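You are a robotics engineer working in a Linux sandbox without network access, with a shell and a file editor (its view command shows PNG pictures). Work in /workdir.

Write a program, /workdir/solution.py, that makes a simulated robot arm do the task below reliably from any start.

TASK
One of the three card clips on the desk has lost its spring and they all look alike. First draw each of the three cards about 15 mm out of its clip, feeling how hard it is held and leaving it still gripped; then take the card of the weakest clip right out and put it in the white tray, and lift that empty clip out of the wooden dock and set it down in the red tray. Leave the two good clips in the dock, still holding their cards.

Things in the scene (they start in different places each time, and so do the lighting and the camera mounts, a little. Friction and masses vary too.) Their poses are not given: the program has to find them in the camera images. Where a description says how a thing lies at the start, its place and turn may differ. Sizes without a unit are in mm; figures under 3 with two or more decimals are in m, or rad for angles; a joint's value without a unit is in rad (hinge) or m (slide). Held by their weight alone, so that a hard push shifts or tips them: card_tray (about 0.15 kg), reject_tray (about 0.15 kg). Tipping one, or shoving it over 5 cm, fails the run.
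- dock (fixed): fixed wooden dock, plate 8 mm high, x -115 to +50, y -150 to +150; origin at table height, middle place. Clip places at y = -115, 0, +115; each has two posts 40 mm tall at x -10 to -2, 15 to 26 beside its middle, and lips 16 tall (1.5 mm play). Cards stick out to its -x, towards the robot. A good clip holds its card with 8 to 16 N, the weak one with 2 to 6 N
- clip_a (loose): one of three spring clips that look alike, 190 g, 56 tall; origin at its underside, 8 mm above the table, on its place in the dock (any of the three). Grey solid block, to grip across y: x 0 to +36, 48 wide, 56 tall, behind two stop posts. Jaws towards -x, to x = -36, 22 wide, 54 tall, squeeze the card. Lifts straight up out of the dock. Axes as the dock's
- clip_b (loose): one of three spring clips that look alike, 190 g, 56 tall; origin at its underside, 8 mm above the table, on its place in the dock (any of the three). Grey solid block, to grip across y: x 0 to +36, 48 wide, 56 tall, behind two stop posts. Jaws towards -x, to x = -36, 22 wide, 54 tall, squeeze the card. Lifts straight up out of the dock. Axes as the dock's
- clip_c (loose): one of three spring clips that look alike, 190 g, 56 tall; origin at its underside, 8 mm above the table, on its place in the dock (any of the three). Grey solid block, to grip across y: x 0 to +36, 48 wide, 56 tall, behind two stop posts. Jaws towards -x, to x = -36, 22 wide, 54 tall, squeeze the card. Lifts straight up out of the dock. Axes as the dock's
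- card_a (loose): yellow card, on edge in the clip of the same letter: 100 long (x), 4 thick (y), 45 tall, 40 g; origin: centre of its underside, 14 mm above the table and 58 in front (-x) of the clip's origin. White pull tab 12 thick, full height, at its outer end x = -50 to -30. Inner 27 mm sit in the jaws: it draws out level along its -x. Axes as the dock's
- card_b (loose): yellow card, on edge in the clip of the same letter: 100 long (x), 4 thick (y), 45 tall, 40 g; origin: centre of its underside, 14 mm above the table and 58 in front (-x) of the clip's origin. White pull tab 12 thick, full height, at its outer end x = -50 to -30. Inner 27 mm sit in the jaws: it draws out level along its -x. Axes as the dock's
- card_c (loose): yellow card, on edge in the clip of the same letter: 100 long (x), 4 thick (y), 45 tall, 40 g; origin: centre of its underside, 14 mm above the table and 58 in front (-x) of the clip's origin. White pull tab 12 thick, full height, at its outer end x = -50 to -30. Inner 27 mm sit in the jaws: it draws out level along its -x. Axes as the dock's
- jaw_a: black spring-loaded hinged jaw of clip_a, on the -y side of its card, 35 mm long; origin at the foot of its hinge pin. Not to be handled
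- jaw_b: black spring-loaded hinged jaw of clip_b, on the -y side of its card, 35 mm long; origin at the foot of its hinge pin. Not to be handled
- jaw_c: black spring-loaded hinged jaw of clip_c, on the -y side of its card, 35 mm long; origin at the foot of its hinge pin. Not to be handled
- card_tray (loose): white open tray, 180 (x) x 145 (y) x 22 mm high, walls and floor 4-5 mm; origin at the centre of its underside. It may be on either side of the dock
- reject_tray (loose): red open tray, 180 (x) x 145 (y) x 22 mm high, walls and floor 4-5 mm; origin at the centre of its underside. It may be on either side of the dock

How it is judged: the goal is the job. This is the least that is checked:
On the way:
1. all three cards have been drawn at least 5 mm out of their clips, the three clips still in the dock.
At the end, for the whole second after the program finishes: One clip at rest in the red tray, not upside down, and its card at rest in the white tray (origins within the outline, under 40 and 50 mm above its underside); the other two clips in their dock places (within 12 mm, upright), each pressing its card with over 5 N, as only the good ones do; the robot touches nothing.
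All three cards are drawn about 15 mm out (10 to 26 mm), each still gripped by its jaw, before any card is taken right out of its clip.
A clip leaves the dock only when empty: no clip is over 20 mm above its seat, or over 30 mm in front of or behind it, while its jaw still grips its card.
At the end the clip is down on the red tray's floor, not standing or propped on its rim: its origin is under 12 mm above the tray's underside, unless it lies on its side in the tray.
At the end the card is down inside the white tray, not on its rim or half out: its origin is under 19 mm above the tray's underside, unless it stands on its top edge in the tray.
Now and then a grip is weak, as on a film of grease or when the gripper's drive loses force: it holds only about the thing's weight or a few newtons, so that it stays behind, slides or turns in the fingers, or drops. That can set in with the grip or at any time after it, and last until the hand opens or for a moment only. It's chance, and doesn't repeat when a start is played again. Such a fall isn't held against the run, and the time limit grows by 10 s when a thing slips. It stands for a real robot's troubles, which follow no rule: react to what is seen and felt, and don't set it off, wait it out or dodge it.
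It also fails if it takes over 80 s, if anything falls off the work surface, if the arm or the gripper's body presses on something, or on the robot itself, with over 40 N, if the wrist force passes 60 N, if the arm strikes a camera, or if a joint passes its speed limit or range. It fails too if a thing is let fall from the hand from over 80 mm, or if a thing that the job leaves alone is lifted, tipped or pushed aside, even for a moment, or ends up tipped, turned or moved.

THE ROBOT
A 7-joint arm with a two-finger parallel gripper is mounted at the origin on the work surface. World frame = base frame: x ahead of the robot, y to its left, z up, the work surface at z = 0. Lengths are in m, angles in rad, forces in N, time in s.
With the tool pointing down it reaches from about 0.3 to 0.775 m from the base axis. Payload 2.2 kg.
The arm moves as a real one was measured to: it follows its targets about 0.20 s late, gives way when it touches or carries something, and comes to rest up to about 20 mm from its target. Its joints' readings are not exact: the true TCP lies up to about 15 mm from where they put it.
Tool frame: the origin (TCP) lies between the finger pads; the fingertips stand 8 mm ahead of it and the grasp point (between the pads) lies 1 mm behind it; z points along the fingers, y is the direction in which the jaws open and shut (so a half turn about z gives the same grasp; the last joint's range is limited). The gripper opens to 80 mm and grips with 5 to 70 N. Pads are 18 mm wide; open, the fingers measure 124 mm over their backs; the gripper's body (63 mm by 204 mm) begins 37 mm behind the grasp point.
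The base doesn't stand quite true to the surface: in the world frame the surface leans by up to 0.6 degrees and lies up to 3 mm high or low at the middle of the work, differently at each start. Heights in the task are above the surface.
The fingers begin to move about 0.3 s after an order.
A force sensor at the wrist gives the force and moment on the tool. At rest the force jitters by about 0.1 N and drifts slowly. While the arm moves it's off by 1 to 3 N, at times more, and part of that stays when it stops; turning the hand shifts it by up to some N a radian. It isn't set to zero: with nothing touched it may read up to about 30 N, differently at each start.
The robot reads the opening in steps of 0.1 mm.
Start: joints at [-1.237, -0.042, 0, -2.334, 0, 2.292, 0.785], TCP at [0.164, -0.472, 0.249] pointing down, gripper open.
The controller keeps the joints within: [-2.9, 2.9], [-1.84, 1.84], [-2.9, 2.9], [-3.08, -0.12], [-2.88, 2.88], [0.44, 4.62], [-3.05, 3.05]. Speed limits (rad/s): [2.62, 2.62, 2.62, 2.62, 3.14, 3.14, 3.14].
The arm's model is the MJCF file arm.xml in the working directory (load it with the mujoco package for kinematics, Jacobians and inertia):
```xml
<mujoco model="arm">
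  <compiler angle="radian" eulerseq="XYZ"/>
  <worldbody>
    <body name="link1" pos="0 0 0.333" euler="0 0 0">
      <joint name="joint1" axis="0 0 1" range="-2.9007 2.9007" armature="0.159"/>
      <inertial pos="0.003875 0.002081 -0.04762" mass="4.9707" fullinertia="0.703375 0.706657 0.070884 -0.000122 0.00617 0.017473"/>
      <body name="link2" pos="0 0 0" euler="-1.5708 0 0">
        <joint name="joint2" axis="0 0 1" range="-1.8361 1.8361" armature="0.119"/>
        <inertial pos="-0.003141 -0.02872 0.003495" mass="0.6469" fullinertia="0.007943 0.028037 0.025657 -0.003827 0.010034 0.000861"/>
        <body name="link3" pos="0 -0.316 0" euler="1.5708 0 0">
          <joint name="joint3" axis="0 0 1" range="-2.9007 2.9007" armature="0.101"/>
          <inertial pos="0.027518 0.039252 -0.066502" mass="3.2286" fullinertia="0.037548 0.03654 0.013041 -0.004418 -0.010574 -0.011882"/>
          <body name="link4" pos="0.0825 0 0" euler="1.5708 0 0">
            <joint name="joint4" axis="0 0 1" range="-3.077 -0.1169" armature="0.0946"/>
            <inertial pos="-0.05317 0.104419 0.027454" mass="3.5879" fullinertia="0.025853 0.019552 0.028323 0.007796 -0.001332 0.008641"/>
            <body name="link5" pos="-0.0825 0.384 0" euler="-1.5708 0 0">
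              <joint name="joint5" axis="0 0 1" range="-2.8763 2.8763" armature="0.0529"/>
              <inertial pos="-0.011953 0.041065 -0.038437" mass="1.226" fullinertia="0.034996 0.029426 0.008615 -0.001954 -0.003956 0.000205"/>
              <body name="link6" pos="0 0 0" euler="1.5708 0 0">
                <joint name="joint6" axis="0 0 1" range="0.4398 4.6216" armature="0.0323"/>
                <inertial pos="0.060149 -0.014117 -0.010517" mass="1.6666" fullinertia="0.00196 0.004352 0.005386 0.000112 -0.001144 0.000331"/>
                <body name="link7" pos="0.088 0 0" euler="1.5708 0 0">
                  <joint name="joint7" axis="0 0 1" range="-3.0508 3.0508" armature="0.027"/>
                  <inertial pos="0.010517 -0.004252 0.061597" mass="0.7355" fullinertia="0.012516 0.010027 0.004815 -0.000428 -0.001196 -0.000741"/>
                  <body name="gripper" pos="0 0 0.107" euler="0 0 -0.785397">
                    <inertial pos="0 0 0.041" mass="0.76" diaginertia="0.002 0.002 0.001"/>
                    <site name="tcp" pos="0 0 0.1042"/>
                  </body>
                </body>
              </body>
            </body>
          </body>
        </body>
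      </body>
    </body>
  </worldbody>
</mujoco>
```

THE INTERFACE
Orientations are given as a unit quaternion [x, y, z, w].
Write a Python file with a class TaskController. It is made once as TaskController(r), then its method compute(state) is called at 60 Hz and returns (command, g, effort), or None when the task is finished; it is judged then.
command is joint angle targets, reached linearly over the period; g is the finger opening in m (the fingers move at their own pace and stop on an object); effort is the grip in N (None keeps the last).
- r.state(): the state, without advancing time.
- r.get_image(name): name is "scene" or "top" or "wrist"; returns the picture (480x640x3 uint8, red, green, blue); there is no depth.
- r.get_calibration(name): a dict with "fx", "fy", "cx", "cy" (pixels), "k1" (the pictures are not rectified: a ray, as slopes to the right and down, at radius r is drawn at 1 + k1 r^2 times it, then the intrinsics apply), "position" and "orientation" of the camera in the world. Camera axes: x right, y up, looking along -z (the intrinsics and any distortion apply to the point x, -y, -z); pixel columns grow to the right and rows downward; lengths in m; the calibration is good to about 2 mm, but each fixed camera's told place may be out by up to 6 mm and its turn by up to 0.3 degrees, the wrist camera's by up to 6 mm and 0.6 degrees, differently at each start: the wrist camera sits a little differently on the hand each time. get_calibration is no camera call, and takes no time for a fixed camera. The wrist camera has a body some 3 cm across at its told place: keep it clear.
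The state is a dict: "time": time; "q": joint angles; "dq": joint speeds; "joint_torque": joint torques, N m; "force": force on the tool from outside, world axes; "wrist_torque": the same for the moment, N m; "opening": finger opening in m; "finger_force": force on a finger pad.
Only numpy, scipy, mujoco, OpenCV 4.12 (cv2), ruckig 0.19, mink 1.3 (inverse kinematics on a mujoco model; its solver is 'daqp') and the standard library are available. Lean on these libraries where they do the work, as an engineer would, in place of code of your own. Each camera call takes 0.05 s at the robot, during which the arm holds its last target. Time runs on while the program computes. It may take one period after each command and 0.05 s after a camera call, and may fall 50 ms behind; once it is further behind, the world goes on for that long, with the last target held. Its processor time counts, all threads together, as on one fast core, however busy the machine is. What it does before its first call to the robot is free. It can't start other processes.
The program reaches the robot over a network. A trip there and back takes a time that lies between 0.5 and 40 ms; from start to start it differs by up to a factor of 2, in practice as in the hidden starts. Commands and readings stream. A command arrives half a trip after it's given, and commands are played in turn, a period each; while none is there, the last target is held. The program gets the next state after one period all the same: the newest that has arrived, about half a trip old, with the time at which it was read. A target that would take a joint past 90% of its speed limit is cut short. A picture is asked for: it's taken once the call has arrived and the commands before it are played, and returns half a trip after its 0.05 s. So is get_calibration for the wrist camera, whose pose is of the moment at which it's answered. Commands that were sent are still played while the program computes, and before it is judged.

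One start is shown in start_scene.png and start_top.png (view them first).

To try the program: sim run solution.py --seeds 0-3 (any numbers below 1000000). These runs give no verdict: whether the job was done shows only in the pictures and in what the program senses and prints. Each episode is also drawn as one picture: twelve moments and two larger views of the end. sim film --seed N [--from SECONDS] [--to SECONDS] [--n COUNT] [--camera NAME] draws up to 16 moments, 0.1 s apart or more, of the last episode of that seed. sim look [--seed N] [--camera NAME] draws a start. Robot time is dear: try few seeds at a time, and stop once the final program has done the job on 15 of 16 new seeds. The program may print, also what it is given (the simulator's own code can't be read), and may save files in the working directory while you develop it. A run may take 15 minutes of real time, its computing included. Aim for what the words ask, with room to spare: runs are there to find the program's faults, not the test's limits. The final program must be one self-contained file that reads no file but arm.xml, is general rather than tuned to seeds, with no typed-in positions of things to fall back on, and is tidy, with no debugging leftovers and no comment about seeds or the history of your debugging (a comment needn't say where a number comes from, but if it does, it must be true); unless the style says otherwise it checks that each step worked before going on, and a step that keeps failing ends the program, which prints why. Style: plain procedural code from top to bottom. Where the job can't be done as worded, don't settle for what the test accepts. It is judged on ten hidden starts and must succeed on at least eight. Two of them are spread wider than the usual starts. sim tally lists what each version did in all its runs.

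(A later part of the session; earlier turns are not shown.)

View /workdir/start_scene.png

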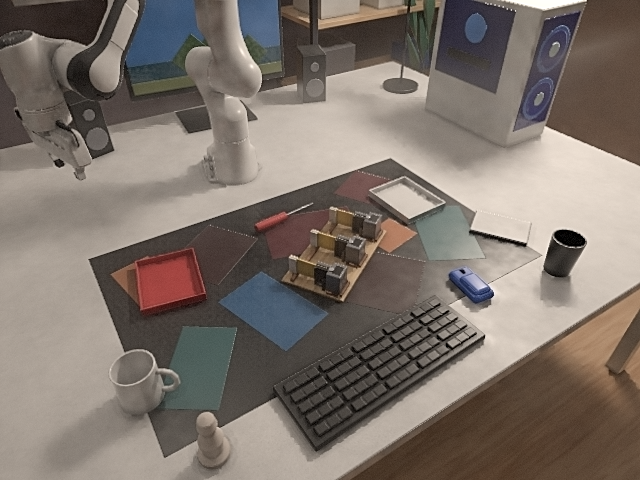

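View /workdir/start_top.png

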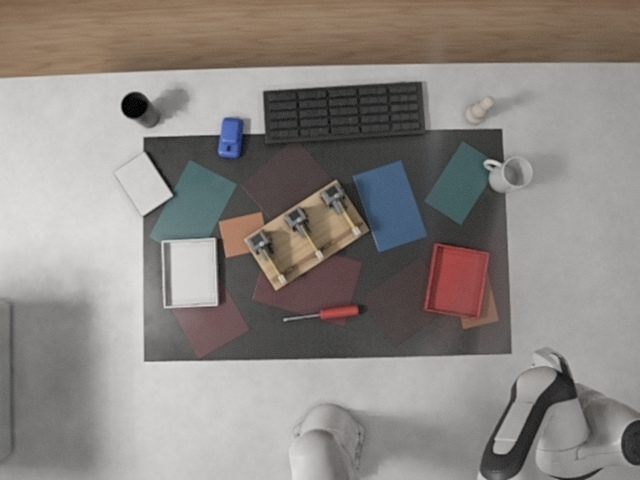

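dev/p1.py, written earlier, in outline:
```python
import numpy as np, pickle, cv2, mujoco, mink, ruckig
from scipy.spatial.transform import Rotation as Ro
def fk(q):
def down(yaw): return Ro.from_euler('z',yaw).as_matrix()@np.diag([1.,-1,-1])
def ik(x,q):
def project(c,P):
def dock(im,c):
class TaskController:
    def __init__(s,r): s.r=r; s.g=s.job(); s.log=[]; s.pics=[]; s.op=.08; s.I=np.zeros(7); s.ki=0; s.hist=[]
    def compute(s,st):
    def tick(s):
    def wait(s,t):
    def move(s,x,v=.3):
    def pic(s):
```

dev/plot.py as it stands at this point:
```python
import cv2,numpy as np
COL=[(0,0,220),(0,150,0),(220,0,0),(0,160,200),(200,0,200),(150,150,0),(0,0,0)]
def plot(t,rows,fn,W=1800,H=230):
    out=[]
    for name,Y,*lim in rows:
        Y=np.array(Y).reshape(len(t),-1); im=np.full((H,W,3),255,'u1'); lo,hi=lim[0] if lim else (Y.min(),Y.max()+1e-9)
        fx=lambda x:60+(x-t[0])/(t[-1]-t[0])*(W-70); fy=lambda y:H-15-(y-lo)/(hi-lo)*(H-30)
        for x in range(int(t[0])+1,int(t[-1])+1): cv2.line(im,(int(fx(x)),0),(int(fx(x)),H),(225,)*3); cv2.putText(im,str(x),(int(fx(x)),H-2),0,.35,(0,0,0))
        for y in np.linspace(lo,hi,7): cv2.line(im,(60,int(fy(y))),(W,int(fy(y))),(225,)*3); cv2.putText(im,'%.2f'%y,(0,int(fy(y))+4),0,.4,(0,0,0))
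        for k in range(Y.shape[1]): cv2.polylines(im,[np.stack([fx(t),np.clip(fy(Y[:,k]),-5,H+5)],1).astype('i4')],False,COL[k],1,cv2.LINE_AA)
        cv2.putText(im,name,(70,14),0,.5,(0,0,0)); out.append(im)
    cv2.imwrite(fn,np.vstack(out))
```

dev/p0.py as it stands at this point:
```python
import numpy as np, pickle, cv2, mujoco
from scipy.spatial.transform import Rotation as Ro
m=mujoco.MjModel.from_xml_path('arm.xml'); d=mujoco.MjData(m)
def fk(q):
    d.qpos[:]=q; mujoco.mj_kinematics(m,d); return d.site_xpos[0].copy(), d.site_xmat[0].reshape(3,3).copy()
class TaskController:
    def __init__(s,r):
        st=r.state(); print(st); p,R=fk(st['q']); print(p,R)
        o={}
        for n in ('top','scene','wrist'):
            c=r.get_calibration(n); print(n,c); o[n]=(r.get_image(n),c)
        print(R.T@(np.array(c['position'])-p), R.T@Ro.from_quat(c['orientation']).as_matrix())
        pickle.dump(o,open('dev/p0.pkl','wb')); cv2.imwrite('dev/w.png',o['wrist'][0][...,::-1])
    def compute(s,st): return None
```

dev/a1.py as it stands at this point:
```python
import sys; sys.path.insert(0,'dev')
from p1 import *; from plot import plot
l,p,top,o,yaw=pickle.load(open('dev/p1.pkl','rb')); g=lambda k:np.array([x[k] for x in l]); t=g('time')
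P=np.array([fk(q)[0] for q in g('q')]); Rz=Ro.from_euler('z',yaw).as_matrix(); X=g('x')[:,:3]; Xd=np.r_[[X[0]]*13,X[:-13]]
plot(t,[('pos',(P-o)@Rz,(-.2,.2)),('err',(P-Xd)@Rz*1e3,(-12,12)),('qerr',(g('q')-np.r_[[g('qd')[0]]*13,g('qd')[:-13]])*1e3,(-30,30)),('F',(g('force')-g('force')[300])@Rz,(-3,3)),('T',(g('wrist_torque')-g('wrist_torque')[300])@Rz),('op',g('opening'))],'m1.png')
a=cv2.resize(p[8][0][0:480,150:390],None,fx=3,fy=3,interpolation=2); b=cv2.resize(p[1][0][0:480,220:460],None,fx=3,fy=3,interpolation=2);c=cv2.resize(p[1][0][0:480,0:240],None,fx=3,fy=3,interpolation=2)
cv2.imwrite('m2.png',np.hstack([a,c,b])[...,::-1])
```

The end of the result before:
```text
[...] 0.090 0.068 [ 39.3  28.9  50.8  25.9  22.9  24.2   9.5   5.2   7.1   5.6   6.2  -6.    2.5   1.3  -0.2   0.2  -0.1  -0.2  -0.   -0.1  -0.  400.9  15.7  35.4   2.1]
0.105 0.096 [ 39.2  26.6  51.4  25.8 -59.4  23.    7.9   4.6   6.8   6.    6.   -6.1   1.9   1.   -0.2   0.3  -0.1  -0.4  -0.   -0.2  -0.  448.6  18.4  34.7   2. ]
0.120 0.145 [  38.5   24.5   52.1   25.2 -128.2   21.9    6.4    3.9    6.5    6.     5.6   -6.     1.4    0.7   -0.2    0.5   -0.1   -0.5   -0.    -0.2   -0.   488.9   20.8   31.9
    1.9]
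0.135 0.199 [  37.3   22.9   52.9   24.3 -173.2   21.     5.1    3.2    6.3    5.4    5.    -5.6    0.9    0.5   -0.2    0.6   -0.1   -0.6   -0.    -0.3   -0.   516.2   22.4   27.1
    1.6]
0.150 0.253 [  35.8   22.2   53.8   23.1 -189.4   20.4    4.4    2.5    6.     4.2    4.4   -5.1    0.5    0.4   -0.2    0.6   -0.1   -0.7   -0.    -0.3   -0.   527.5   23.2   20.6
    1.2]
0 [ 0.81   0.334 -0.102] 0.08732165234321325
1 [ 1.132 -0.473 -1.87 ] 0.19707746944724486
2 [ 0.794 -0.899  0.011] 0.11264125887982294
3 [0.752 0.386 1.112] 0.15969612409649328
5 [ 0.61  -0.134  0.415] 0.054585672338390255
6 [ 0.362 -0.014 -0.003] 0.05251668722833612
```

```bash
cd /workdir; cat > dev/tune.py <<'E'
import sys; sys.path.insert(0,'dev')
from p1 import *; from plot import plot
np.set_printoptions(precision=2,suppress=True,linewidth=170)
KQ=np.diag([40,30,50,25,35,25,10.]);DQ=np.diag([4,6,5,5,3,2,1.]);KX=np.diag([400.]*3+[15]*3);DX=np.diag([37.]*3+[2]*3);FR=np.array([.8,1.1,.8,.75,.5,.55,.35])
def jac(m,d,q,tcp=False):
    d.qpos[:]=q; mujoco.mj_kinematics(m,d); mujoco.mj_comPos(m,d); J=np.zeros((6,7)); mujoco.mj_jac(m,d,J[:3],J[3:],d.site_xpos[0] if tcp else d.xpos[-1],m.nbody-1); return J
def run(kp,kd,ki,ff,e0,fs,delay,F=14,kf=.8,show=False,lag=5):
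    M=mujoco.MjModel.from_xml_path('arm.xml'); M.opt.gravity[:]=0; M.dof_frictionloss[:]=FR*fs; M.opt.timestep=DT/8; M.dof_solimp[:,:2]=.999; M.dof_solref[:,0]=.005; D=mujoco.MjData(M); D2=mujoco.MjData(M)
    x=np.array([.45,-.1,.13,.4]); q=np.array([0,0,0,-2.3,0,2.3,.785])
    for _ in range(20): q=ik(x,q)
    D.qpos[:]=q; u=np.array([np.cos(.4),np.sin(.4),0,0]); w=np.array([-u[1],u[0],0,0]); z=np.array([0,0,1.,0])
    X=[];marks=[]
    for dx,v,wait in [(w*.115,.3,.5),(-z*.07+u*.01,.15,.5),(-u*.017,.012,.6),(z*.07,.2,.3),(w*.3,.3,.5)]:
        i=ruckig.InputParameter(4); i.current_position=list(x); x=x+dx; i.target_position=list(x); i.max_velocity=[v]*3+[1.2]; i.max_acceleration=[.8]*3+[3]; i.max_jerk=[5]*3+[20]; i.synchronization=ruckig.Synchronization.Phase
        T=ruckig.Trajectory(4); ruckig.Ruckig(4).calculate(i,T)
        X+=[np.array(T.at_time(min(t,T.duration))[0]) for t in np.arange(DT,T.duration+wait,DT)]; marks.append(len(X))
    H=[q]*12; cm=[q]*20; I=np.zeros(7); E=[];Fs=[]; anchor=None; f=np.zeros(3); fff=0; Mm=np.zeros((7,7))
    for n,x in enumerate(X):
        H.append(ik(x,H[-1])); v=(H[-1]-H[-2])/DT; a=(H[-1]-2*H[-2]+H[-3])/DT**2
        e=H[-1-lag]-D.qpos; de=(H[-1-lag]-H[-2-lag])/DT-D.qvel
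        J=jac(m,d,H[-1]); mujoco.mj_forward(m,d); mujoco.mj_fullM(m,Mm,d.qM) if hasattr(d,'qM') else mujoco.mj_fullM(m,d,Mm); K=KQ+J.T@KX@J; B=DQ+J.T@DX@J
        I+=ki*DT*e; draw=marks[1]<=n<marks[2]
        fff+=.15*((f@u[:3] if draw else 0)-fff)
        tau=B@v+Mm@a+ff*FR*np.clip((v*.15+e)/e0,-1,1)-kf*jac(m,d,H[-1],True)[:3].T@u[:3]*fff
        cm.append(H[-1]+np.linalg.solve(K,tau)+kp*e+kd*de+I)
        for k in range(8):
            c=cm[-1-delay]+(cm[-delay]-cm[-1-delay])*k/8; J=jac(M,D2,D.qpos); t=(KQ+J.T@KX@J)@(c-D.qpos)-(DQ+J.T@DX@J)@D.qvel+np.array([0,.3,0,-.2,0,0,0])
            f=np.zeros(3)
            if draw:
                p=D2.site_xpos[0].copy()
                if anchor is None: anchor=p
                s=(anchor-p)@u[:3]*2e4; 
                if abs(s)>F: anchor=anchor-u[:3]*(s-np.sign(s)*F)/2e4; s=np.sign(s)*F
                f=s*u[:3]; t+=jac(M,D2,D.qpos,True)[:3].T@f
            D.qfrc_applied[:]=t; mujoco.mj_step(M,D)
        p,R=fk(D.qpos); xd=X[max(0,n-lag+1)]; E.append(np.r_[(p-xd[:3])@np.c_[u[:3],w[:3],z[:3]]*1e3,Ro.from_matrix(R@down(xd[3]).T).as_rotvec(degrees=True)]); Fs.append(np.r_[f@u[:3],D.qvel*10][:5])
    E=np.array(E)
    if show: plot(np.arange(len(E))*DT,[('p',E[:,:3]),('r',E[:,3:]),('f',Fs),('c',np.array(cm[20:])-H[12:])],show)
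    return np.r_[[np.linalg.norm(E[k-1,:3]) for k in marks],abs(E[marks[1]:marks[2],:3]).max(0),abs(E[marks[1]:marks[2],3:]).max(),np.abs(E[:,:3]).max()]
if __name__=='__main__':
  for c in [(0,0,2,.8,.003),(.7,.05,2,.8,.003),(1,.1,3,.7,.003),(1,.1,3,.7,.0015),(1,.1,1.5,.9,.003),(1.5,.15,4,.6,.003),(1,.2,3,.8,.005),(2,.25,4,.6,.005)]:
    print(c)
    for fs,dl in [(1,5),(.7,7),(1.3,4)]: print('   ',fs,dl,run(*c,fs,dl))
E
python dev/tune.py
```

```text
(0, 0, 2, 0.8, 0.003)
Traceback (most recent call last):
  File "/workdir/dev/tune.py", line 43, in <module>
    for fs,dl in [(1,5),(.7,7),(1.3,4)]: print('   ',fs,dl,run(*c,fs,dl))
                                                           ~~~^^^^^^^^^^
  File "/workdir/dev/tune.py", line 21, in run
    J=jac(m,d,H[-1]); mujoco.mj_forward(m,d); mujoco.mj_fullM(m,Mm,d.qM) if hasattr(d,'qM') else mujoco.mj_fullM(m,d,Mm); K=KQ+J.T@KX@J; B=DQ+J.T@DX@J
                                              ~~~~~~~~~~~~~~~^^^^^^^^^^^
TypeError: mj_fullM(): incompatible function arguments. The following argument types are supported:
    1. (m: mujoco._structs.MjModel, d: mujoco._structs.MjData, dst: typing.Annotated[numpy.typing.NDArray[numpy.float64], "[m, n]", "flags.writeable", "flags.c_contiguous"]) -> None

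Invoked with: <mujoco._structs.MjModel object at 0x7f2a556c2530>, array([[0., 0., 0., 0., 0., 0., 0.],
       [0., 0., 0., 0., 0., 0., 0.],
       [0., 0., 0., 0., 0., 0., 0.],
       [0., 0., 0., 0., 0., 0., 0.],
       [0., 0., 0., 0., 0., 0., 0.],
       [0., 0., 0., 0., 0., 0., 0.],
       [0., 0., 0., 0., 0., 0., 0.]]), array([ 1.31,  1.65, -0.02,  1.11, -0.02,  1.02,  1.13, -0.02, -0.73, -0.02,  0.08,  0.02, -0.07, -0.01, -0.08,  0.09, -0.  ,  0.17,  0.  , -0.14,  0.  ,  0.03, -0.  ,
        0.01, -0.  , -0.01,  0.  , -0.01])
```

```bash
cd /workdir; sed -i "s/mujoco.mj_fullM(m,Mm,d.qM) if hasattr(d,'qM') else //" dev/tune.py; python dev/tune.py
```

```text
(0, 0, 2, 0.8, 0.003)
    1 5 [ 0.64  0.78  3.62  1.36  0.49  9.91  0.61  2.87  0.9  13.47]
    0.7 7 [ 1.02  0.95  4.49  3.44  1.97  9.12  1.42  3.24  1.09 13.05]
    1.3 4 [ 1.64  1.26  2.38  0.96  1.01 10.51  1.31  2.49  0.62 10.51]
(0.7, 0.05, 2, 0.8, 0.003)
    1 5 [ 0.89  0.45  0.37  0.87  0.58  7.74  0.81  2.15  0.76 13.92]
    0.7 7 [ 0.43  0.94  1.15  1.45  1.57  7.57  1.03  2.28  0.91 16.28]
    1.3 4 [ 1.1   1.38  1.11  1.29  1.59  8.06  0.88  1.31  0.53 12.98]
(1, 0.1, 3, 0.7, 0.003)
    1 5 [ 0.64  0.32  0.68  0.85  0.52  6.99  0.78  1.68  0.65 12.84]
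    0.7 7 [ 0.74  0.73  1.5   1.43  1.58  6.93  1.09  2.22  0.7  14.25]
    1.3 4 [ 1.03  1.05  0.81  1.17  1.29  7.11  1.07  1.44  0.5  11.04]
(1, 0.1, 3, 0.7, 0.0015)
    1 5 [ 0.54  0.23  0.55  0.64  0.42  6.93  0.57  1.49  0.67 12.5 ]
    0.7 7 [ 0.78  0.92  1.42  1.43  1.7   6.96  0.81  1.99  0.9  12.4 ]
    1.3 4 [ 0.74  0.94  0.55  0.88  1.17  7.41  0.72  1.51  0.51 11.19]
(1, 0.1, 1.5, 0.9, 0.003)
    1 5 [ 0.53  0.61  0.55  0.86  0.62  6.71  0.46  2.14  0.58 12.5 ]
    0.7 7 [ 2.1   2.13  0.96  2.26  1.62  6.6   0.94  2.38  0.59 13.46]
    1.3 4 [ 1.07  1.31  1.26  1.51  1.6   6.87  0.61  0.89  0.56 11.46]
(1.5, 0.15, 4, 0.6, 0.003)
    1 5 [  0.64   0.41   0.22  15.78 338.34   5.96   0.91   1.19   0.53 651.01]
    0.7 7 [   3.68  170.6   447.82  419.46  441.35  622.48  969.51  858.52  168.64 1216.47]
    1.3 4 [  0.79   0.74   0.66  13.99 339.97   6.31   1.12   1.48   0.35 683.4 ]
(1, 0.2, 3, 0.8, 0.005)
    1 5 [  38.63  707.29  325.95  823.97  865.79  981.04  832.07 1088.71  168.68 1088.71]
    0.7 7 [  20.17  467.91  633.12  939.97  639.79 1137.61  894.51 1146.44  173.91 1176.93]
    1.3 4 [   5.4   679.92  822.84  357.3   392.35 1046.39  852.41 1156.    168.14 1226.78]
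(2, 0.25, 4, 0.6, 0.005)
    1 5 [ 560.57  499.25  521.05 1006.34  539.17 1216.31  786.02 1051.12  173.44 1225.74]
    0.7 7 [ 268.57  486.78  514.39  758.45  324.71 1075.46 1016.92 1019.04  172.82 1199.58]
    1.3 4 [ 343.03  437.8   606.41  293.91  236.34 1155.72  851.35 1204.27  172.33 1204.27]
WARNING: Nan, Inf or huge value in QACC at DOF 0. The simulation is unstable. Time = 4.4167.

WARNING: Nan, Inf or huge value in QACC at DOF 4. The simulation is unstable. Time = 2.3042.

WARNING: Nan, Inf or huge value in QACC at DOF 0. The simulation is unstable. Time = 4.8250.

WARNING: Nan, Inf or huge value in QACC at DOF 0. The simulation is unstable. Time = 2.5646.
```

```bash
cd /workdir; cat > solution.py <<'E'
"""Find the weak card clip by feel, put its card in the white tray and the clip in the red one.

The job is a chain of generators: every `yield` hands one 60 Hz command to the robot.
A pose is an array [x, y, z, yaw]; the tool always points straight down.
"""
from collections import deque
from types import SimpleNamespace

import cv2
import mink
import mujoco
import numpy as np
import ruckig
from scipy.spatial.transform import Rotation

DT = 1 / 60

# The things (m).
DOCK_SIZE, DOCK_CENTRE_X, DOCK_TOP = (0.165, 0.300), -0.0325, 0.008
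SLOTS_Y = (-0.115, 0.0, 0.115)
CARD_LENGTH, CARD_HEIGHT, CARD_TOP, CARD_END_X = 0.100, 0.045, 0.059, -0.108
CARD_THICKNESS, TAB_THICKNESS, TAB_LENGTH = 0.004, 0.012, 0.020
JAW_LENGTH, JAW_TOP, SEATED_DEPTH = 0.036, 0.062, 0.028
CLIP_WIDTH, CLIP_HEIGHT, CLIP_GRIP_X = 0.048, 0.056, 0.017
TRAY_SIZE, TRAY_RIM, TRAY_FLOOR = (0.180, 0.145), 0.022, 0.005

# The job.
DRAW, DRAW_LEAST = 0.0155, 0.0125
GRIP_Z, HOVER_Z, CARRY_Z = 0.044, 0.100, 0.125   # TCP heights above the surface
CARD_OPENING, FULL_OPENING = 0.045, 0.080
GRIP_FORCE = 60.0
FAST, NEAR, FEEL, PULL = 0.35, 0.15, 0.025, 0.012   # speeds, m/s
BUMP_FORCE, TOUCH_FORCE = 20.0, 4.0
TRIES = 4

# The arm's own impedance controller and joint friction, identified from its logged torques.
JOINT_STIFFNESS = np.diag([40.0, 30, 50, 25, 35, 25, 10])
JOINT_DAMPING = np.diag([4.0, 6, 5, 5, 3, 2, 1])
HAND_STIFFNESS = np.diag([400.0] * 3 + [15.0] * 3)
HAND_DAMPING = np.diag([37.0] * 3 + [2.0] * 3)
JOINT_FRICTION = np.array([0.8, 1.1, 0.8, 0.75, 0.5, 0.55, 0.35])
LAG_TICKS = 5

MODEL = mujoco.MjModel.from_xml_path("arm.xml")
DATA = mujoco.MjData(MODEL)
IK_CONFIG = mink.Configuration(MODEL)
IK_TCP = mink.FrameTask("tcp", "site", position_cost=1.0, orientation_cost=1.0)
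IK_POSTURE = mink.PostureTask(MODEL, cost=[0, 0, 0.03, 0, 0, 0, 0])
IK_POSTURE.set_target(np.zeros(7))
IK_LIMITS = [mink.ConfigurationLimit(MODEL, min_distance_from_limits=0.08)]


class Failure(Exception):
    """A step kept failing, so the job ends."""


# ---------------------------------------------------------------- geometry

def axes(yaw):
    c, s = np.cos(yaw), np.sin(yaw)
    return np.array([[c, -s, 0], [s, c, 0], [0, 0, 1]])


def to_world(pose, points):
    return pose[:3] + np.asarray(points) @ axes(pose[3]).T


def to_local(pose, points):
    return (np.asarray(points) - pose[:3]) @ axes(pose[3])


def shifted(pose, x=0.0, y=0.0, z=0.0):
    return np.append(to_world(pose, [x, y, z]), pose[3])


def facing_out(pose):
    """The pose or its half turn, whichever has its x axis pointing away from the robot."""
    bearing = np.arctan2(pose[1], pose[0])
    return np.append(pose[:3], bearing + (pose[3] - bearing + np.pi / 2) % np.pi - np.pi / 2)


def tcp_frame(q):
    DATA.qpos[:] = q
    mujoco.mj_kinematics(MODEL, DATA)
    return DATA.site_xpos[0].copy(), DATA.site_xmat[0].reshape(3, 3).copy()


def tcp_pose(bot):
    position, rotation = tcp_frame(bot.state["q"])
    return np.append(position, np.arctan2(rotation[1, 0], rotation[0, 0]))


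def joints_for(pose, q):
    rotation = mink.SO3.from_matrix(axes(pose[3]) @ np.diag([1.0, -1.0, -1.0]))
    IK_TCP.set_target(mink.SE3.from_rotation_and_translation(rotation, pose[:3]))
    IK_CONFIG.update(q)
    for _ in range(2):
        step = mink.solve_ik(IK_CONFIG, [IK_TCP, IK_POSTURE], 1.0, "daqp", damping=1e-6, limits=IK_LIMITS)
        IK_CONFIG.integrate_inplace(step, 1.0)
    return IK_CONFIG.q.copy()


# ---------------------------------------------------------------- motion

def force(bot, ticks=4):
    """Force on the tool since the sensor was last zeroed, averaged over some ticks."""
    return np.mean(list(bot.forces)[-ticks:], axis=0) - bot.force_zero


def zero_force(bot):
    bot.force_zero = bot.force_zero + force(bot, 12)


def aim_at(bot, pose):
    """Restart the planned path, at rest, from a pose."""
    bot.goal = pose
    q = joints_for(pose, bot.state["q"])
    bot.path = deque([q] * (LAG_TICKS + 2), maxlen=LAG_TICKS + 2)


def tick(bot):
    """Send one command: the joints for bot.goal, led by what the soft arm needs to get there."""
    path = bot.path
    path.append(joints_for(bot.goal, path[-1]))
    speed = (path[-1] - path[-2]) / DT
    acceleration = (path[-1] - 2 * path[-2] + path[-3]) / DT**2
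    error = path[1] - bot.state["q"]
    speed_error = (path[1] - path[0]) / DT - bot.state["dq"]
    bot.integral = np.clip(bot.integral + 2.5 * DT * error, -0.06, 0.06)

    DATA.qpos[:] = path[-1]
    mujoco.mj_forward(MODEL, DATA)
    hand, tcp, inertial = np.zeros((6, 7)), np.zeros((3, 7)), np.zeros(7)
    mujoco.mj_jacBody(MODEL, DATA, hand[:3], hand[3:], MODEL.nbody - 1)
    mujoco.mj_jacSite(MODEL, DATA, tcp, None, 0)
    mujoco.mj_mulM(MODEL, DATA, inertial, np.clip(acceleration, -6, 6))
    torque = (inertial + (JOINT_DAMPING + hand.T @ HAND_DAMPING @ hand) @ speed
              + 0.7 * JOINT_FRICTION * np.clip((error + 0.15 * speed) / 0.002, -1, 1)
              - tcp.T @ bot.load)
    lead = np.linalg.solve(JOINT_STIFFNESS + hand.T @ HAND_STIFFNESS @ hand, torque)
    command = path[-1] + lead + 0.8 * error + 0.05 * speed_error + bot.integral
    yield np.clip(command, *MODEL.jnt_range.T), bot.opening, GRIP_FORCE


def wait(bot, seconds):
    for _ in range(round(seconds / DT)):
        yield from tick(bot)


def straight_line(start, end, speed):
    """Poses, one per tick, from rest to rest."""
    request, trajectory = ruckig.InputParameter(4), ruckig.Trajectory(4)
    request.current_position, request.target_position = list(start), list(end)
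    request.max_velocity = [speed] * 3 + [1.2]
    request.max_acceleration = [0.8] * 3 + [3.0]
    request.max_jerk = [6.0] * 3 + [20.0]
    request.synchronization = ruckig.Synchronization.Phase
    ruckig.Ruckig(4).calculate(request, trajectory)
    times = np.minimum(np.arange(DT, trajectory.duration + 2 * DT, DT), trajectory.duration)
    return [np.array(trajectory.at_time(t)[0]) for t in times]


def move(bot, pose, speed=FAST, limit=BUMP_FORCE):
    """Move straight to a pose. Returns False if a force over the limit stopped the arm."""
    start_force = force(bot)
    for bot.goal in straight_line(bot.goal, pose, speed):
        yield from tick(bot)
        if np.linalg.norm(force(bot, 3) - start_force) > limit:
            aim_at(bot, tcp_pose(bot))
            return False
    return True


def settle(bot):
    yield from wait(bot, 0.2)
    for _ in range(30):
        if np.linalg.norm(tcp_pose(bot)[:3] - bot.goal[:3]) < 0.0015 and np.abs(bot.state["dq"]).max() < 0.015:
            return
        yield from tick(bot)


def travel(bot, pose, speed=FAST):
    """Move through what should be free space."""
    if not (yield from move(bot, pose, speed)):
        raise Failure("the hand ran into something")


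def rise(bot, z, speed=FAST):
    yield from travel(bot, shifted(bot.goal, z=max(0.0, z - bot.goal[2])), speed)


def close_fingers(bot):
    """Close until the fingers stop, then accept the place the grip has drawn the hand to."""
    bot.opening = 0.0
    yield from wait(bot, 0.45)
    for _ in range(15):
        before = bot.state["opening"]
        yield from wait(bot, 0.1)
        if abs(bot.state["opening"] - before) < 0.0003:
            break
    aim_at(bot, np.append(tcp_pose(bot)[:3], bot.goal[3]))
    return bot.state["opening"]


def open_fingers(bot, opening):
    bot.opening = opening
    for _ in range(90):
        yield from tick(bot)
        if bot.state["opening"] > opening - 0.008:
            return
    raise Failure("the fingers do not open")


def pull(bot, distance):
    """Draw the hand back along its -x. Returns the drag felt at each tick of the way."""
    start, ahead = bot.goal, axes(bot.goal[3])[:, 0]
    poses = straight_line(start, shifted(start, x=-distance), PULL)
    drags = []
    for bot.goal in poses + [poses[-1]] * 60:
        yield from tick(bot)
        drag, gone = force(bot) @ ahead, (start - tcp_pose(bot))[:3] @ ahead
        bot.load = bot.load + 0.2 * (0.8 * drag * ahead - bot.load)
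        if gone > 0.25 * distance:
            drags.append(drag)
        if gone > distance - 0.001 or np.linalg.norm(force(bot)) > 35:
            break
    bot.load = np.zeros(3)
    bot.integral = 0.5 * bot.integral
    aim_at(bot, np.append(tcp_pose(bot)[:3], start[3]))
    return drags


# ---------------------------------------------------------------- vision

def fixed_view(bot, name):
    lens = bot.robot.get_calibration(name)
    return SimpleNamespace(image=bot.robot.get_image(name), lens=lens, position=np.array(lens["position"]),
                           rotation=Rotation.from_quat(lens["orientation"]).as_matrix())


def read_wrist_mount(bot):
    bot.lens = bot.robot.get_calibration("wrist")
    position, rotation = tcp_frame(bot.robot.state()["q"])
    bot.mount_position = rotation.T @ (bot.lens["position"] - position)
    bot.mount_rotation = rotation.T @ Rotation.from_quat(bot.lens["orientation"]).as_matrix()


def wrist_view(bot):
    image = bot.robot.get_image("wrist")
    bot.state = bot.robot.state()
    position, rotation = tcp_frame(bot.state["q"])
    return SimpleNamespace(image=image, lens=bot.lens, position=position + rotation @ bot.mount_position,
                           rotation=rotation @ bot.mount_rotation)


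def project(view, points):
    lens = view.lens
    ray = (points - view.position) @ view.rotation
    slopes = ray[..., :2] * [1, -1] / -ray[..., 2:]
    slopes = slopes * (1 + lens["k1"] * np.minimum(np.sum(slopes**2, axis=-1, keepdims=True), 3.0))
    return slopes * [lens["fx"], lens["fy"]] + [lens["cx"], lens["cy"]]


def plan_image(view, pose, xs, ys):
    """The picture redrawn on the level plane through a pose: rows follow xs, columns ys."""
    x, y = np.meshgrid(xs, ys, indexing="ij")
    pixels = project(view, to_world(pose, np.dstack([x, y, np.zeros_like(x)])))
    return cv2.remap(view.image, pixels.astype(np.float32), None, cv2.INTER_LINEAR).astype(np.float32)


def yellowness(image):
    red, green, blue = np.moveaxis(image.astype(np.float32), -1, 0)
    return (green - blue - 1.5 * np.abs(red - green)) / (green + 30)


def colour_mask(image, colour):
    hue, saturation, value = np.moveaxis(cv2.cvtColor(image / 255, cv2.COLOR_RGB2HSV), -1, 0)
    if colour == "wood":
        return (hue > 22) & (hue < 65) & (saturation > 0.2) & (value > 0.25)
    if colour == "red":
        return ((hue > 340) | (hue < 12)) & (saturation > 0.5) & (value > 0.35)
    return (saturation < 0.2) & (value > 0.45)


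def find_rectangle(view, colour, size, height):
    """Pose, at surface height, of the rectangle in reach that best fits a colour and an outline."""
    cell = 0.004
    xs, ys = np.arange(0.1, 0.95, cell), np.arange(-0.7, 0.7, cell)
    image = plan_image(view, np.array([0, 0, height, 0]), xs, ys)
    mask = colour_mask(image, colour).astype(np.float32)
    edges = np.minimum(cv2.morphologyEx(image, cv2.MORPH_GRADIENT, np.ones((3, 3))).max(axis=2) / 50, 1)
    span = np.arange(-50, 51) * cell
    grid = np.dstack([*np.meshgrid(span, span, indexing="ij"), np.zeros((101, 101))])

    def fit(yaw):
        outside = (np.abs(grid @ axes(yaw))[..., :2] - np.array(size) / 2).max(axis=2)
        inside, around, outline = outside < 0, (outside > 0.003) & (outside < 0.015), np.abs(outside) < cell / 2
        score = (cv2.filter2D(mask, -1, inside / inside.sum() - 0.5 * around / around.sum())
                 + cv2.filter2D(edges, -1, 0.5 * outline / outline.sum()))
        _, best, _, (column, row) = cv2.minMaxLoc(score)
        return best, xs[row], ys[column], yaw

    rough = max(fit(yaw) for yaw in np.radians(np.arange(-90, 90, 6)))
    score, x, y, yaw = max(fit(rough[3] + turn) for turn in np.radians(np.arange(-4, 5)))
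    if score < 0.8:
        raise Failure(f"no {colour} {size[0]} x {size[1]} m rectangle in the top picture")
    return facing_out(np.array([x, y, 0.0, yaw]))


def yellow_blob(image):
    """Mask of the biggest yellow patch, bridging short gaps along the rows."""
    mask = (yellowness(image) > 0.12).astype(np.uint8)
    mask = cv2.morphologyEx(mask, cv2.MORPH_OPEN, np.ones((3, 3)))
    count, labels, stats, _ = cv2.connectedComponentsWithStats(cv2.dilate(mask, np.ones((41, 3))))
    if count < 2:
        return mask > 0
    return (labels == 1 + np.argmax(stats[1:, cv2.CC_STAT_AREA])) & (mask > 0)


def see_docked_card(view, guess):
    """A docked card's pose (the outer end of its top edge) and how far it is drawn, or None."""
    cell = 0.0004
    xs, ys = np.arange(-0.045, 0.145, cell), np.arange(-0.04, 0.04, cell)
    rows, columns = np.nonzero(yellow_blob(plan_image(view, guess, xs, ys)))
    if len(rows) < 500:
        return None
    x, y = xs[rows], ys[columns]
    outer = to_world(guess, [x.min(), np.median(y[x < x.min() + 0.005]), 0])
    inner = to_world(guess, [x.max(), np.median(y[x > x.max() - 0.005]), 0])
    scale = CARD_LENGTH / np.linalg.norm(inner - outer)   # the known length gives the depth
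    along = inner - outer
    card = np.append(view.position + scale * (outer - view.position), np.arctan2(along[1], along[0]))
    if abs(scale - 1) > 0.15 or abs(card[3] - guess[3]) > 0.15:
        return None

    # The tip of the grey fixed jaw is where the wood's colour ends, beside the card.
    xs = np.arange(0.055, 0.110, cell)
    strip = plan_image(view, shifted(card, z=JAW_TOP - CARD_TOP), xs, np.arange(0.0045, 0.008, cell)).mean(axis=1)
    warmth = (strip[:, 0] - strip[:, 2]) / (strip[:, 0] + 30)
    drop = np.convolve(warmth, np.repeat([-1, 1], 5) / 5, "valid")
    if drop.max() < 0.08:
        return None
    return card, SEATED_DEPTH - (CARD_LENGTH - xs[np.argmax(drop) + 5])


def centre_camera_on_held_card(bot, card_z):
    """A gripped card lies midway between the fingers, which shows the mount's sideways error."""
    view = wrist_view(bot)
    hand = tcp_pose(bot)
    cell = 0.0003
    xs, ys = np.arange(0.02, 0.085, cell), np.arange(-0.015, 0.015, cell)
    mask = yellow_blob(plan_image(view, shifted(hand, z=card_z - hand[2]), xs, ys))
    rows = np.nonzero(mask.any(axis=1))[0]
    if len(rows) < 100:
        return 0.0
    far_edge = ys[::-1][np.argmax(mask[rows, ::-1], axis=1)]   # the card's side shows on the camera's side
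    error = np.polyfit(xs[rows], far_edge, 1)[1] - CARD_THICKNESS / 2
    error += (tcp_frame(bot.state["q"])[1][:, 2] @ axes(hand[3])[:, 1]) * (card_z - hand[2])
    if abs(error) > 0.009:
        return 0.0
    bot.mount_position[1] += error
    return error


# ---------------------------------------------------------------- the job

def look_at_card(bot, guess):
    """Hover over a docked card and measure it, shifting the viewpoint if it is not seen clearly."""
    for x, y, z in ((0, 0, 0), (0.02, 0.015, 0.02), (0.02, -0.01, 0.04), (0, 0.025, 0.04)):
        yield from travel(bot, shifted(guess, TAB_LENGTH / 2 + x, y, HOVER_Z - CARD_TOP + z))
        yield from settle(bot)
        seen = see_docked_card(wrist_view(bot), guess)
        if seen:
            return seen
    raise Failure("a card cannot be seen in its clip")


def grip_docked_card(bot, card, x, thickness):
    """Grip a card from above, x from its outer end."""
    yield from travel(bot, shifted(card, x, 0, 0.025), NEAR)
    if not (yield from move(bot, shifted(card, x, 0, GRIP_Z - CARD_TOP), NEAR, 10.0)):
        return False
    yield from settle(bot)
    bot.opening = 0.0
    yield from wait(bot, 0.2)
    zero_force(bot)
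    return abs((yield from close_fingers(bot)) - thickness) < 0.0025


def test_card(bot, guess):
    """Draw a card part way out. Returns its new pose, how far it is out and how hard it is held."""
    card, drawn = yield from look_at_card(bot, guess)
    holds = []
    for _ in range(TRIES):
        print("card", card.round(4), "drawn", round(drawn * 1e3, 1))
        drags = []
        if (yield from grip_docked_card(bot, card, TAB_LENGTH / 2, TAB_THICKNESS)):
            error = centre_camera_on_held_card(bot, card[2])
            print("lateral", round(error * 1e3, 1))
            yield from move(bot, shifted(bot.goal, y=to_local(bot.goal, card[:3])[1] - error), FEEL)
            drags = yield from pull(bot, max(DRAW - drawn, 0.004) + 0.002)
        yield from open_fingers(bot, CARD_OPENING)
        before = drawn
        card, drawn = yield from look_at_card(bot, shifted(card, x=to_local(card, bot.goal[:3])[0] - TAB_LENGTH / 2))
        print(np.round(drags[::5], 1))
        if drags and drawn - before > 0.003:
            holds.append(np.percentile(drags, 70))
        if holds and drawn > DRAW_LEAST:
            return card, drawn, max(holds)
    raise Failure("a card could not be drawn")


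def set_down(bot, pose, opening):
    yield from travel(bot, shifted(pose, z=0.015), NEAR)
    yield from settle(bot)
    touched = not (yield from move(bot, shifted(pose, z=-0.02), FEEL, TOUCH_FORCE))
    print("touch", touched, (bot.goal - pose).round(4))
    yield from open_fingers(bot, opening)
    yield from rise(bot, pose[2] + 0.11)
    yield from settle(bot)
    wrist_view(bot)


def job(bot):
    aim_at(bot, tcp_pose(bot))
    read_wrist_mount(bot)
    top = fixed_view(bot, "top")
    dock = shifted(find_rectangle(top, "wood", DOCK_SIZE, DOCK_TOP), x=-DOCK_CENTRE_X)
    white_tray = find_rectangle(top, "white", TRAY_SIZE, TRAY_RIM)
    red_tray = find_rectangle(top, "red", TRAY_SIZE, TRAY_RIM)
    print(dock.round(3), white_tray.round(3), red_tray.round(3))

    bot.opening = CARD_OPENING
    guess = shifted(dock, CARD_END_X, SLOTS_Y[0], CARD_TOP)
    yield from travel(bot, shifted(guess, 0.025, 0, 0.085))
    yield from settle(bot)
    seen = see_docked_card(wrist_view(bot), guess)
    if seen:
        dock = dock + np.append((seen[0] - guess)[:3], 0)
    print("dock", dock.round(4))
    results = []
    for y in SLOTS_Y:
        results.append((yield from test_card(bot, shifted(dock, CARD_END_X, y, CARD_TOP))))
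        print("result", results[-1], bot.state["time"])
    card, drawn, _ = min(results, key=lambda result: result[2])
    surface = card[2] - CARD_TOP
    clip = shifted(card, x=drawn - CARD_END_X, z=-CARD_TOP)

    card, drawn = yield from look_at_card(bot, card)
    yield from grip_docked_card(bot, card, 0.044, CARD_THICKNESS)
    yield from pull(bot, SEATED_DEPTH - drawn + 0.010)
    yield from rise(bot, surface + CARRY_Z)
    yield from settle(bot)
    wrist_view(bot)
    yield from travel(bot, shifted(white_tray, z=surface + CARRY_Z))
    yield from set_down(bot, shifted(white_tray, z=surface + TRAY_FLOOR + GRIP_Z - CARD_TOP + CARD_HEIGHT), 0.03)

    bot.opening = FULL_OPENING
    yield from travel(bot, shifted(clip, CLIP_GRIP_X, 0, HOVER_Z))
    yield from settle(bot)
    wrist_view(bot)
    yield from travel(bot, shifted(clip, CLIP_GRIP_X, 0, GRIP_Z), NEAR)
    yield from settle(bot)
    print("clip", (yield from close_fingers(bot)))
    yield from rise(bot, surface + CARRY_Z, NEAR)
    yield from settle(bot)
    wrist_view(bot)
    yield from travel(bot, shifted(red_tray, z=surface + CARRY_Z))
    yield from set_down(bot, shifted(red_tray, z=surface + TRAY_FLOOR + GRIP_Z - DOCK_TOP), FULL_OPENING)


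class TaskController:
    def __init__(self, robot):
        self.bot = SimpleNamespace(robot=robot, state=None, opening=FULL_OPENING, forces=deque(maxlen=12),
                                   force_zero=np.zeros(3), integral=np.zeros(7), load=np.zeros(3))
        self.steps = job(self.bot)

    def compute(self, state):
        self.bot.state = state
        self.bot.forces.append(state["force"])
        try:
            return next(self.steps, None)
        except Failure as failure:
            print(f"Stopped: {failure}")
            return None
E
cat > dev/hook.py <<'E'

import pickle as _pk
_LOG=[];_V=[]
_wv=wrist_view; _fv=fixed_view
def wrist_view(bot):
    v=_wv(bot); _V.append((bot.state['time'],'wrist',v,bot.state)); return v
def fixed_view(bot,n):
    v=_fv(bot,n); _V.append((bot.state['time'],n,v,bot.state)); return v
_TC=TaskController
class TaskController(_TC):
    def compute(s,st):
        try: o=_TC.compute(s,st)
        except Exception:
            import traceback; print(traceback.format_exc()); o=None
        if o is None:
            k='%04d'%(int(abs(_V[0][2].lens['fx'])*1e4)%10000); print('log',k); _pk.dump((_LOG,_V),open('dev/log_%s.pkl'%k,'wb'))
        else: _LOG.append(dict(st,goal=s.bot.goal,cmd=o[0],g=o[1],zero=s.bot.force_zero))
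        return o
E
cat > dev/a3.py <<'E'
import sys; sys.path.insert(0,'.')
from solution import *; import pickle,time
o=pickle.load(open('dev/p0.pkl','rb')); im,c=o['top']
mk=lambda im,c:SimpleNamespace(image=im,lens=c,position=c['position'],rotation=Rotation.from_quat(c['orientation']).as_matrix())
out=[]
for i in range(1,13):
    b=cv2.imread(f'pics/look_{i}.png'); v=mk(b[...,::-1].copy(),c); t=time.process_time()
    for col,s,h in (('wood',DOCK_SIZE,.008),('white',TRAY_SIZE,.022),('red',TRAY_SIZE,.022)):
        try: p=find_rectangle(v,col,s,h)
        except Failure as e: print(i,e); continue
        cv2.polylines(b,[project(v,to_world(p,np.array([[1,1,1],[1,-1,1],[-1,-1,1],[-1,1,1]])*[s[0]/2,s[1]/2,h])).round().astype('i4')],True,(0,255,0))
    out.append(b[100:380,100:560]); print(time.process_time()-t)
cv2.imwrite('m1.png',np.vstack([np.hstack(out[i:i+4]) for i in (0,4,8)]))
l,p,top,o,yaw=pickle.load(open('dev/p1.pkl','rb'))
for k,y in ((1,0),(2,0),(4,0),(5,0),(6,.115),(7,.115),(8,-.115)):
    s=see_docked_card(mk(*p[k][:2]),shifted(np.r_[o,yaw],-.108,y,.059)); print(k,s and (to_local(np.r_[o,yaw],s[0][:3]).round(4),s[0][3]-yaw,s[1]))
E
python dev/a3.py
```

View /workdir/m1.png

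```text
6.373656379
4.751949924
5.292222525999998
5.955890083
6.741069722000002
6.462985124999999
5.949892063
6.937739000999997
6.298470805999997
10 no red 0.18 x 0.145 m rectangle in the top picture
6.245210726000003
5.6117859660000065
5.799877791
1 (array([-0.1076, -0.0122,  0.0642]), np.float64(0.023433209879467565), np.float64(0.0005999999999998819))
2 (array([-0.1075, -0.0094,  0.0676]), np.float64(0.026113465660897617), np.float64(-0.00020000000000011328))
4 (array([-0.1078, -0.0091,  0.067 ]), np.float64(0.026309717252922304), np.float64(0.00019999999999989818))
5 (array([-0.1077, -0.0095,  0.0672]), np.float64(0.026309717252922304), np.float64(0.00019999999999989818))
6 (array([-0.1081,  0.1061,  0.0679]), np.float64(0.029731013776715942), np.float64(0.00019999999999989818))
7 (array([-0.1074,  0.1071,  0.0679]), np.float64(0.02973101377671622), np.float64(0.00019999999999989818))
8 (array([-0.1081, -0.1255,  0.0679]), np.float64(0.02787381979482989), np.float64(0.0005999999999998819))
```

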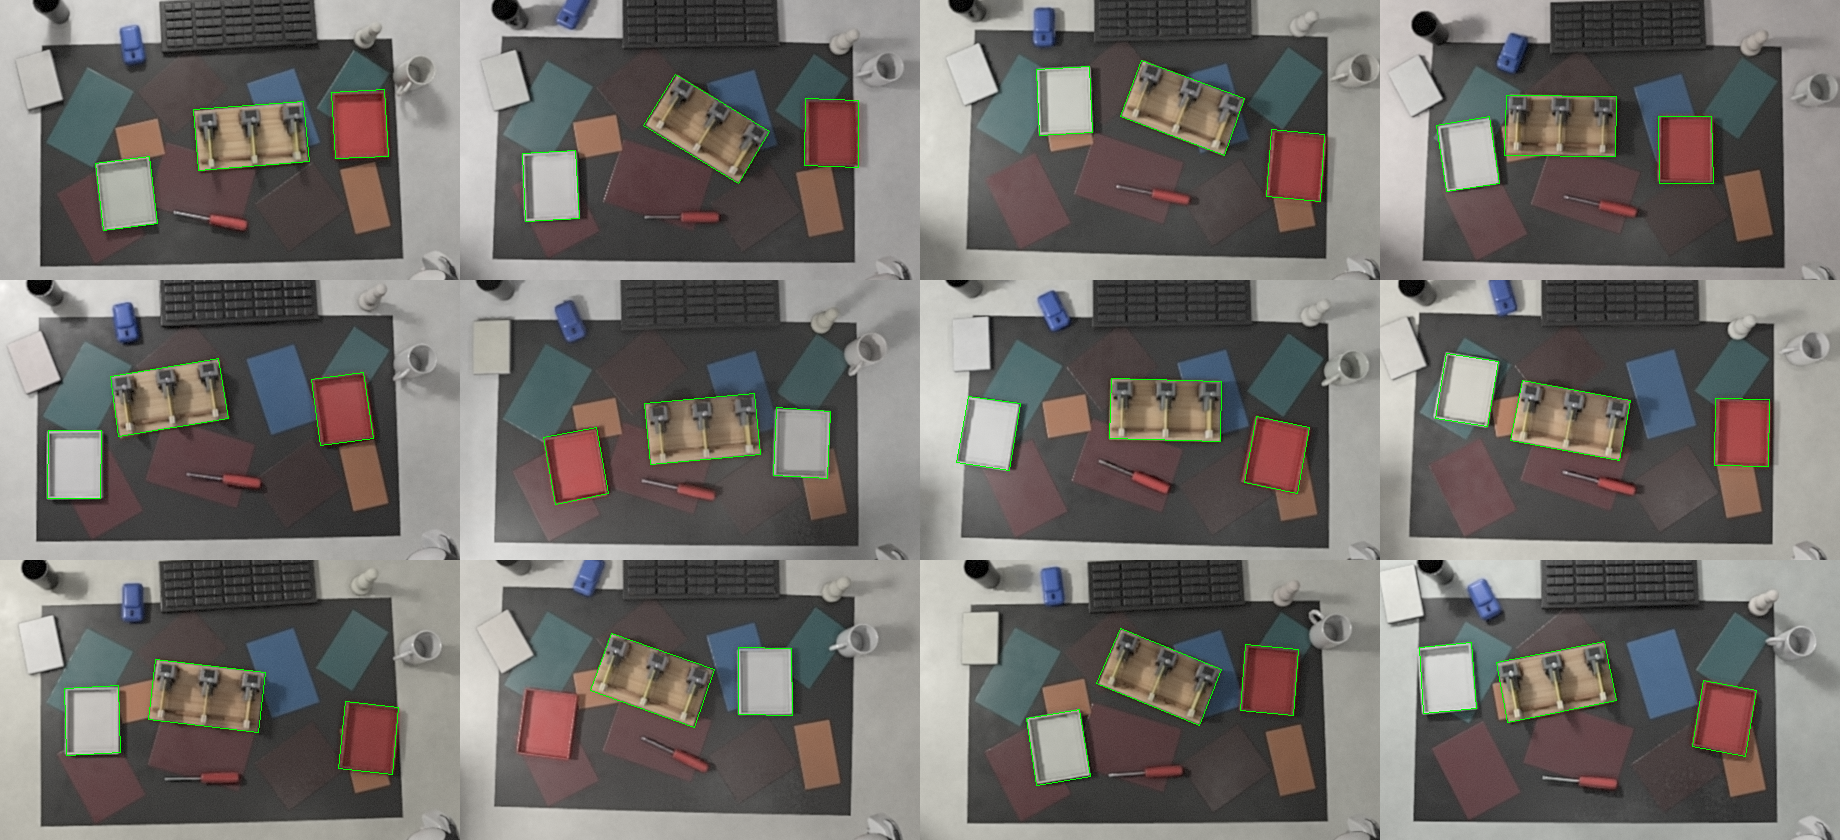

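```bash
cd /workdir; python - <<'E'
s=open('solution.py').read()
a=s.index('def find_rectangle'); b=s.index('def yellow_blob')
s=s[:a]+'''def fit_rectangle(view, colour, size, pose, reach, cell):
    """Score and pose of the best rectangle that is turned like a pose and lies within reach of it."""
    span = np.arange(-reach - max(size) / 2 - 0.02, reach + max(size) / 2 + 0.02, cell)
    image = plan_image(view, pose, span, span)
    mask = colour_mask(image, colour).astype(np.float32)
    edges = cv2.morphologyEx(cv2.cvtColor(image, cv2.COLOR_RGB2GRAY), cv2.MORPH_GRADIENT, np.ones((3, 3)))

    def total(values, margin):
        rows, columns = (2 * round(side / 2 / cell - 0.5) + 1 + 2 * margin for side in size)
        return cv2.boxFilter(values, -1, (columns, rows), normalize=False, borderType=cv2.BORDER_CONSTANT), rows * columns

    def band_mean(values, inner, outer):
        (small, small_area), (big, big_area) = total(values, inner), total(values, outer)
        return (big - small) / (big_area - small_area)

    score = (np.divide(*total(mask, 0)) - 0.5 * band_mean(mask, 0, round(0.015 / cell))
             + 0.5 * band_mean(np.minimum(edges / 30, 1), -1, 1))
    _, best, _, (column, row) = cv2.minMaxLoc(score)
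    return best, shifted(pose, span[row], span[column])


def find_rectangle(view, colour, size, height):
    """Pose, at surface height, of the rectangle that best fits a colour and an outline."""
    fits = [fit_rectangle(view, colour, size, np.array([WORK_CENTRE_X, 0, height, yaw]), 0.45, 0.008)
            for yaw in np.radians(np.arange(-90, 90, 10))]
    _, rough = max(fits, key=lambda fit: fit[0])
    fits = [fit_rectangle(view, colour, size, rough + [0, 0, 0, turn], 0.01, 0.0025)
            for turn in np.radians(np.arange(-8, 9))]
    score, pose = max(fits, key=lambda fit: fit[0])
    print(colour, round(score, 2))
    if score < 0.6:
        raise Failure(f"no {colour} {size[0]} x {size[1]} m rectangle in the top picture")
    return facing_out(shifted(pose, z=-height))


'''+s[b:]
s=s.replace("(saturation > 0.5) & (value > 0.35)","(saturation * value > 0.23)")
s=s.replace("TRIES = 4\n","TRIES = 4\nWORK_CENTRE_X = 0.5   # middle of the arm's reach\n")
a=s.index('def project'); b=s.index('def yellowness')
s=s[:a]+'''def to_pixels(lens, x, y, z):
    """Column and row of a point given in the camera's axes."""
    right, down = x / -z, y / z
    bulge = 1 + lens["k1"] * np.minimum(right**2 + down**2, 3.0)
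    return lens["cx"] + lens["fx"] * bulge * right, lens["cy"] + lens["fy"] * bulge * down


def project(view, points):
    return np.stack(to_pixels(view.lens, *((points - view.position) @ view.rotation).T), axis=-1)


def plan_image(view, pose, xs, ys):
    """The picture redrawn on the level plane through a pose: rows follow xs, columns ys."""
    origin = (pose[:3] - view.position) @ view.rotation
    ahead, left, _ = axes(pose[3]).T @ view.rotation
    points = [np.add.outer(np.float32(origin[i] + ahead[i] * xs), np.float32(left[i] * ys)) for i in range(3)]
    columns, rows = to_pixels(view.lens, *points)
    return np.float32(cv2.remap(view.image, np.float32(columns), np.float32(rows), cv2.INTER_LINEAR))


'''+s[b:]
s=s.replace("DT = 1 / 60\n","cv2.setNumThreads(1)\nDT = 1 / 60\n")
open('solution.py','w').write(s)
E
python dev/a3.py | tr '\n' ' '
```

View /workdir/m1.png

```text
wood 1.15 white 1.44 red 1.29 0.09962819300000003 wood 1.17 white 1.34 red 1.12 0.10022635800000002 wood 1.17 white 1.41 red 1.33 0.09825029600000001 wood 1.13 white 1.35 red 1.22 0.100086114 wood 1.16 white 1.39 red 1.26 0.09965983999999994 wood 1.15 white 1.39 red 1.29 0.10101689000000014 wood 1.16 white 1.15 red 1.37 0.1000491440000002 wood 1.2 white 1.32 red 1.32 0.1014563879999999 wood 1.15 white 1.33 red 1.11 0.10110883800000003 wood 1.17 white 1.42 red 1.16 0.09596229299999992 wood 1.16 white 1.33 red 1.09 0.09783037699999975 wood 1.15 white 1.36 red 1.27 0.09602343300000005 1 (array([-0.1076, -0.0122,  0.0642]), np.float64(0.023433209879467565), np.float64(0.0005999999999998819)) 2 (array([-0.1075, -0.0094,  0.0676]), np.float64(0.026113465660897617), np.float64(-0.00020000000000011328)) 4 (array([-0.1078, -0.0091,  0.067 ]), np.float64(0.026309717252922304), np.float64(0.00019999999999989818)) 5 (array([-0.1077, -0.0095,  0.0672]), np.float64(0.026309717252922304), np.float64(0.00019999999999989818)) 6 (array([-0.1081,  0.1061,  0.0679]), np.float64(0.029731013776715942), np.float64(0.00019999999999989818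)) 7 (array([-0.1074,  0.1071,  0.0679]), np.float64(0.02973101377671622), np.float64(0.00019999999999989818)) 8 (array([-0.1081, -0.1255,  0.0679]), np.float64(0.02787381979482989), np.float64(0.0005999999999998819))
```

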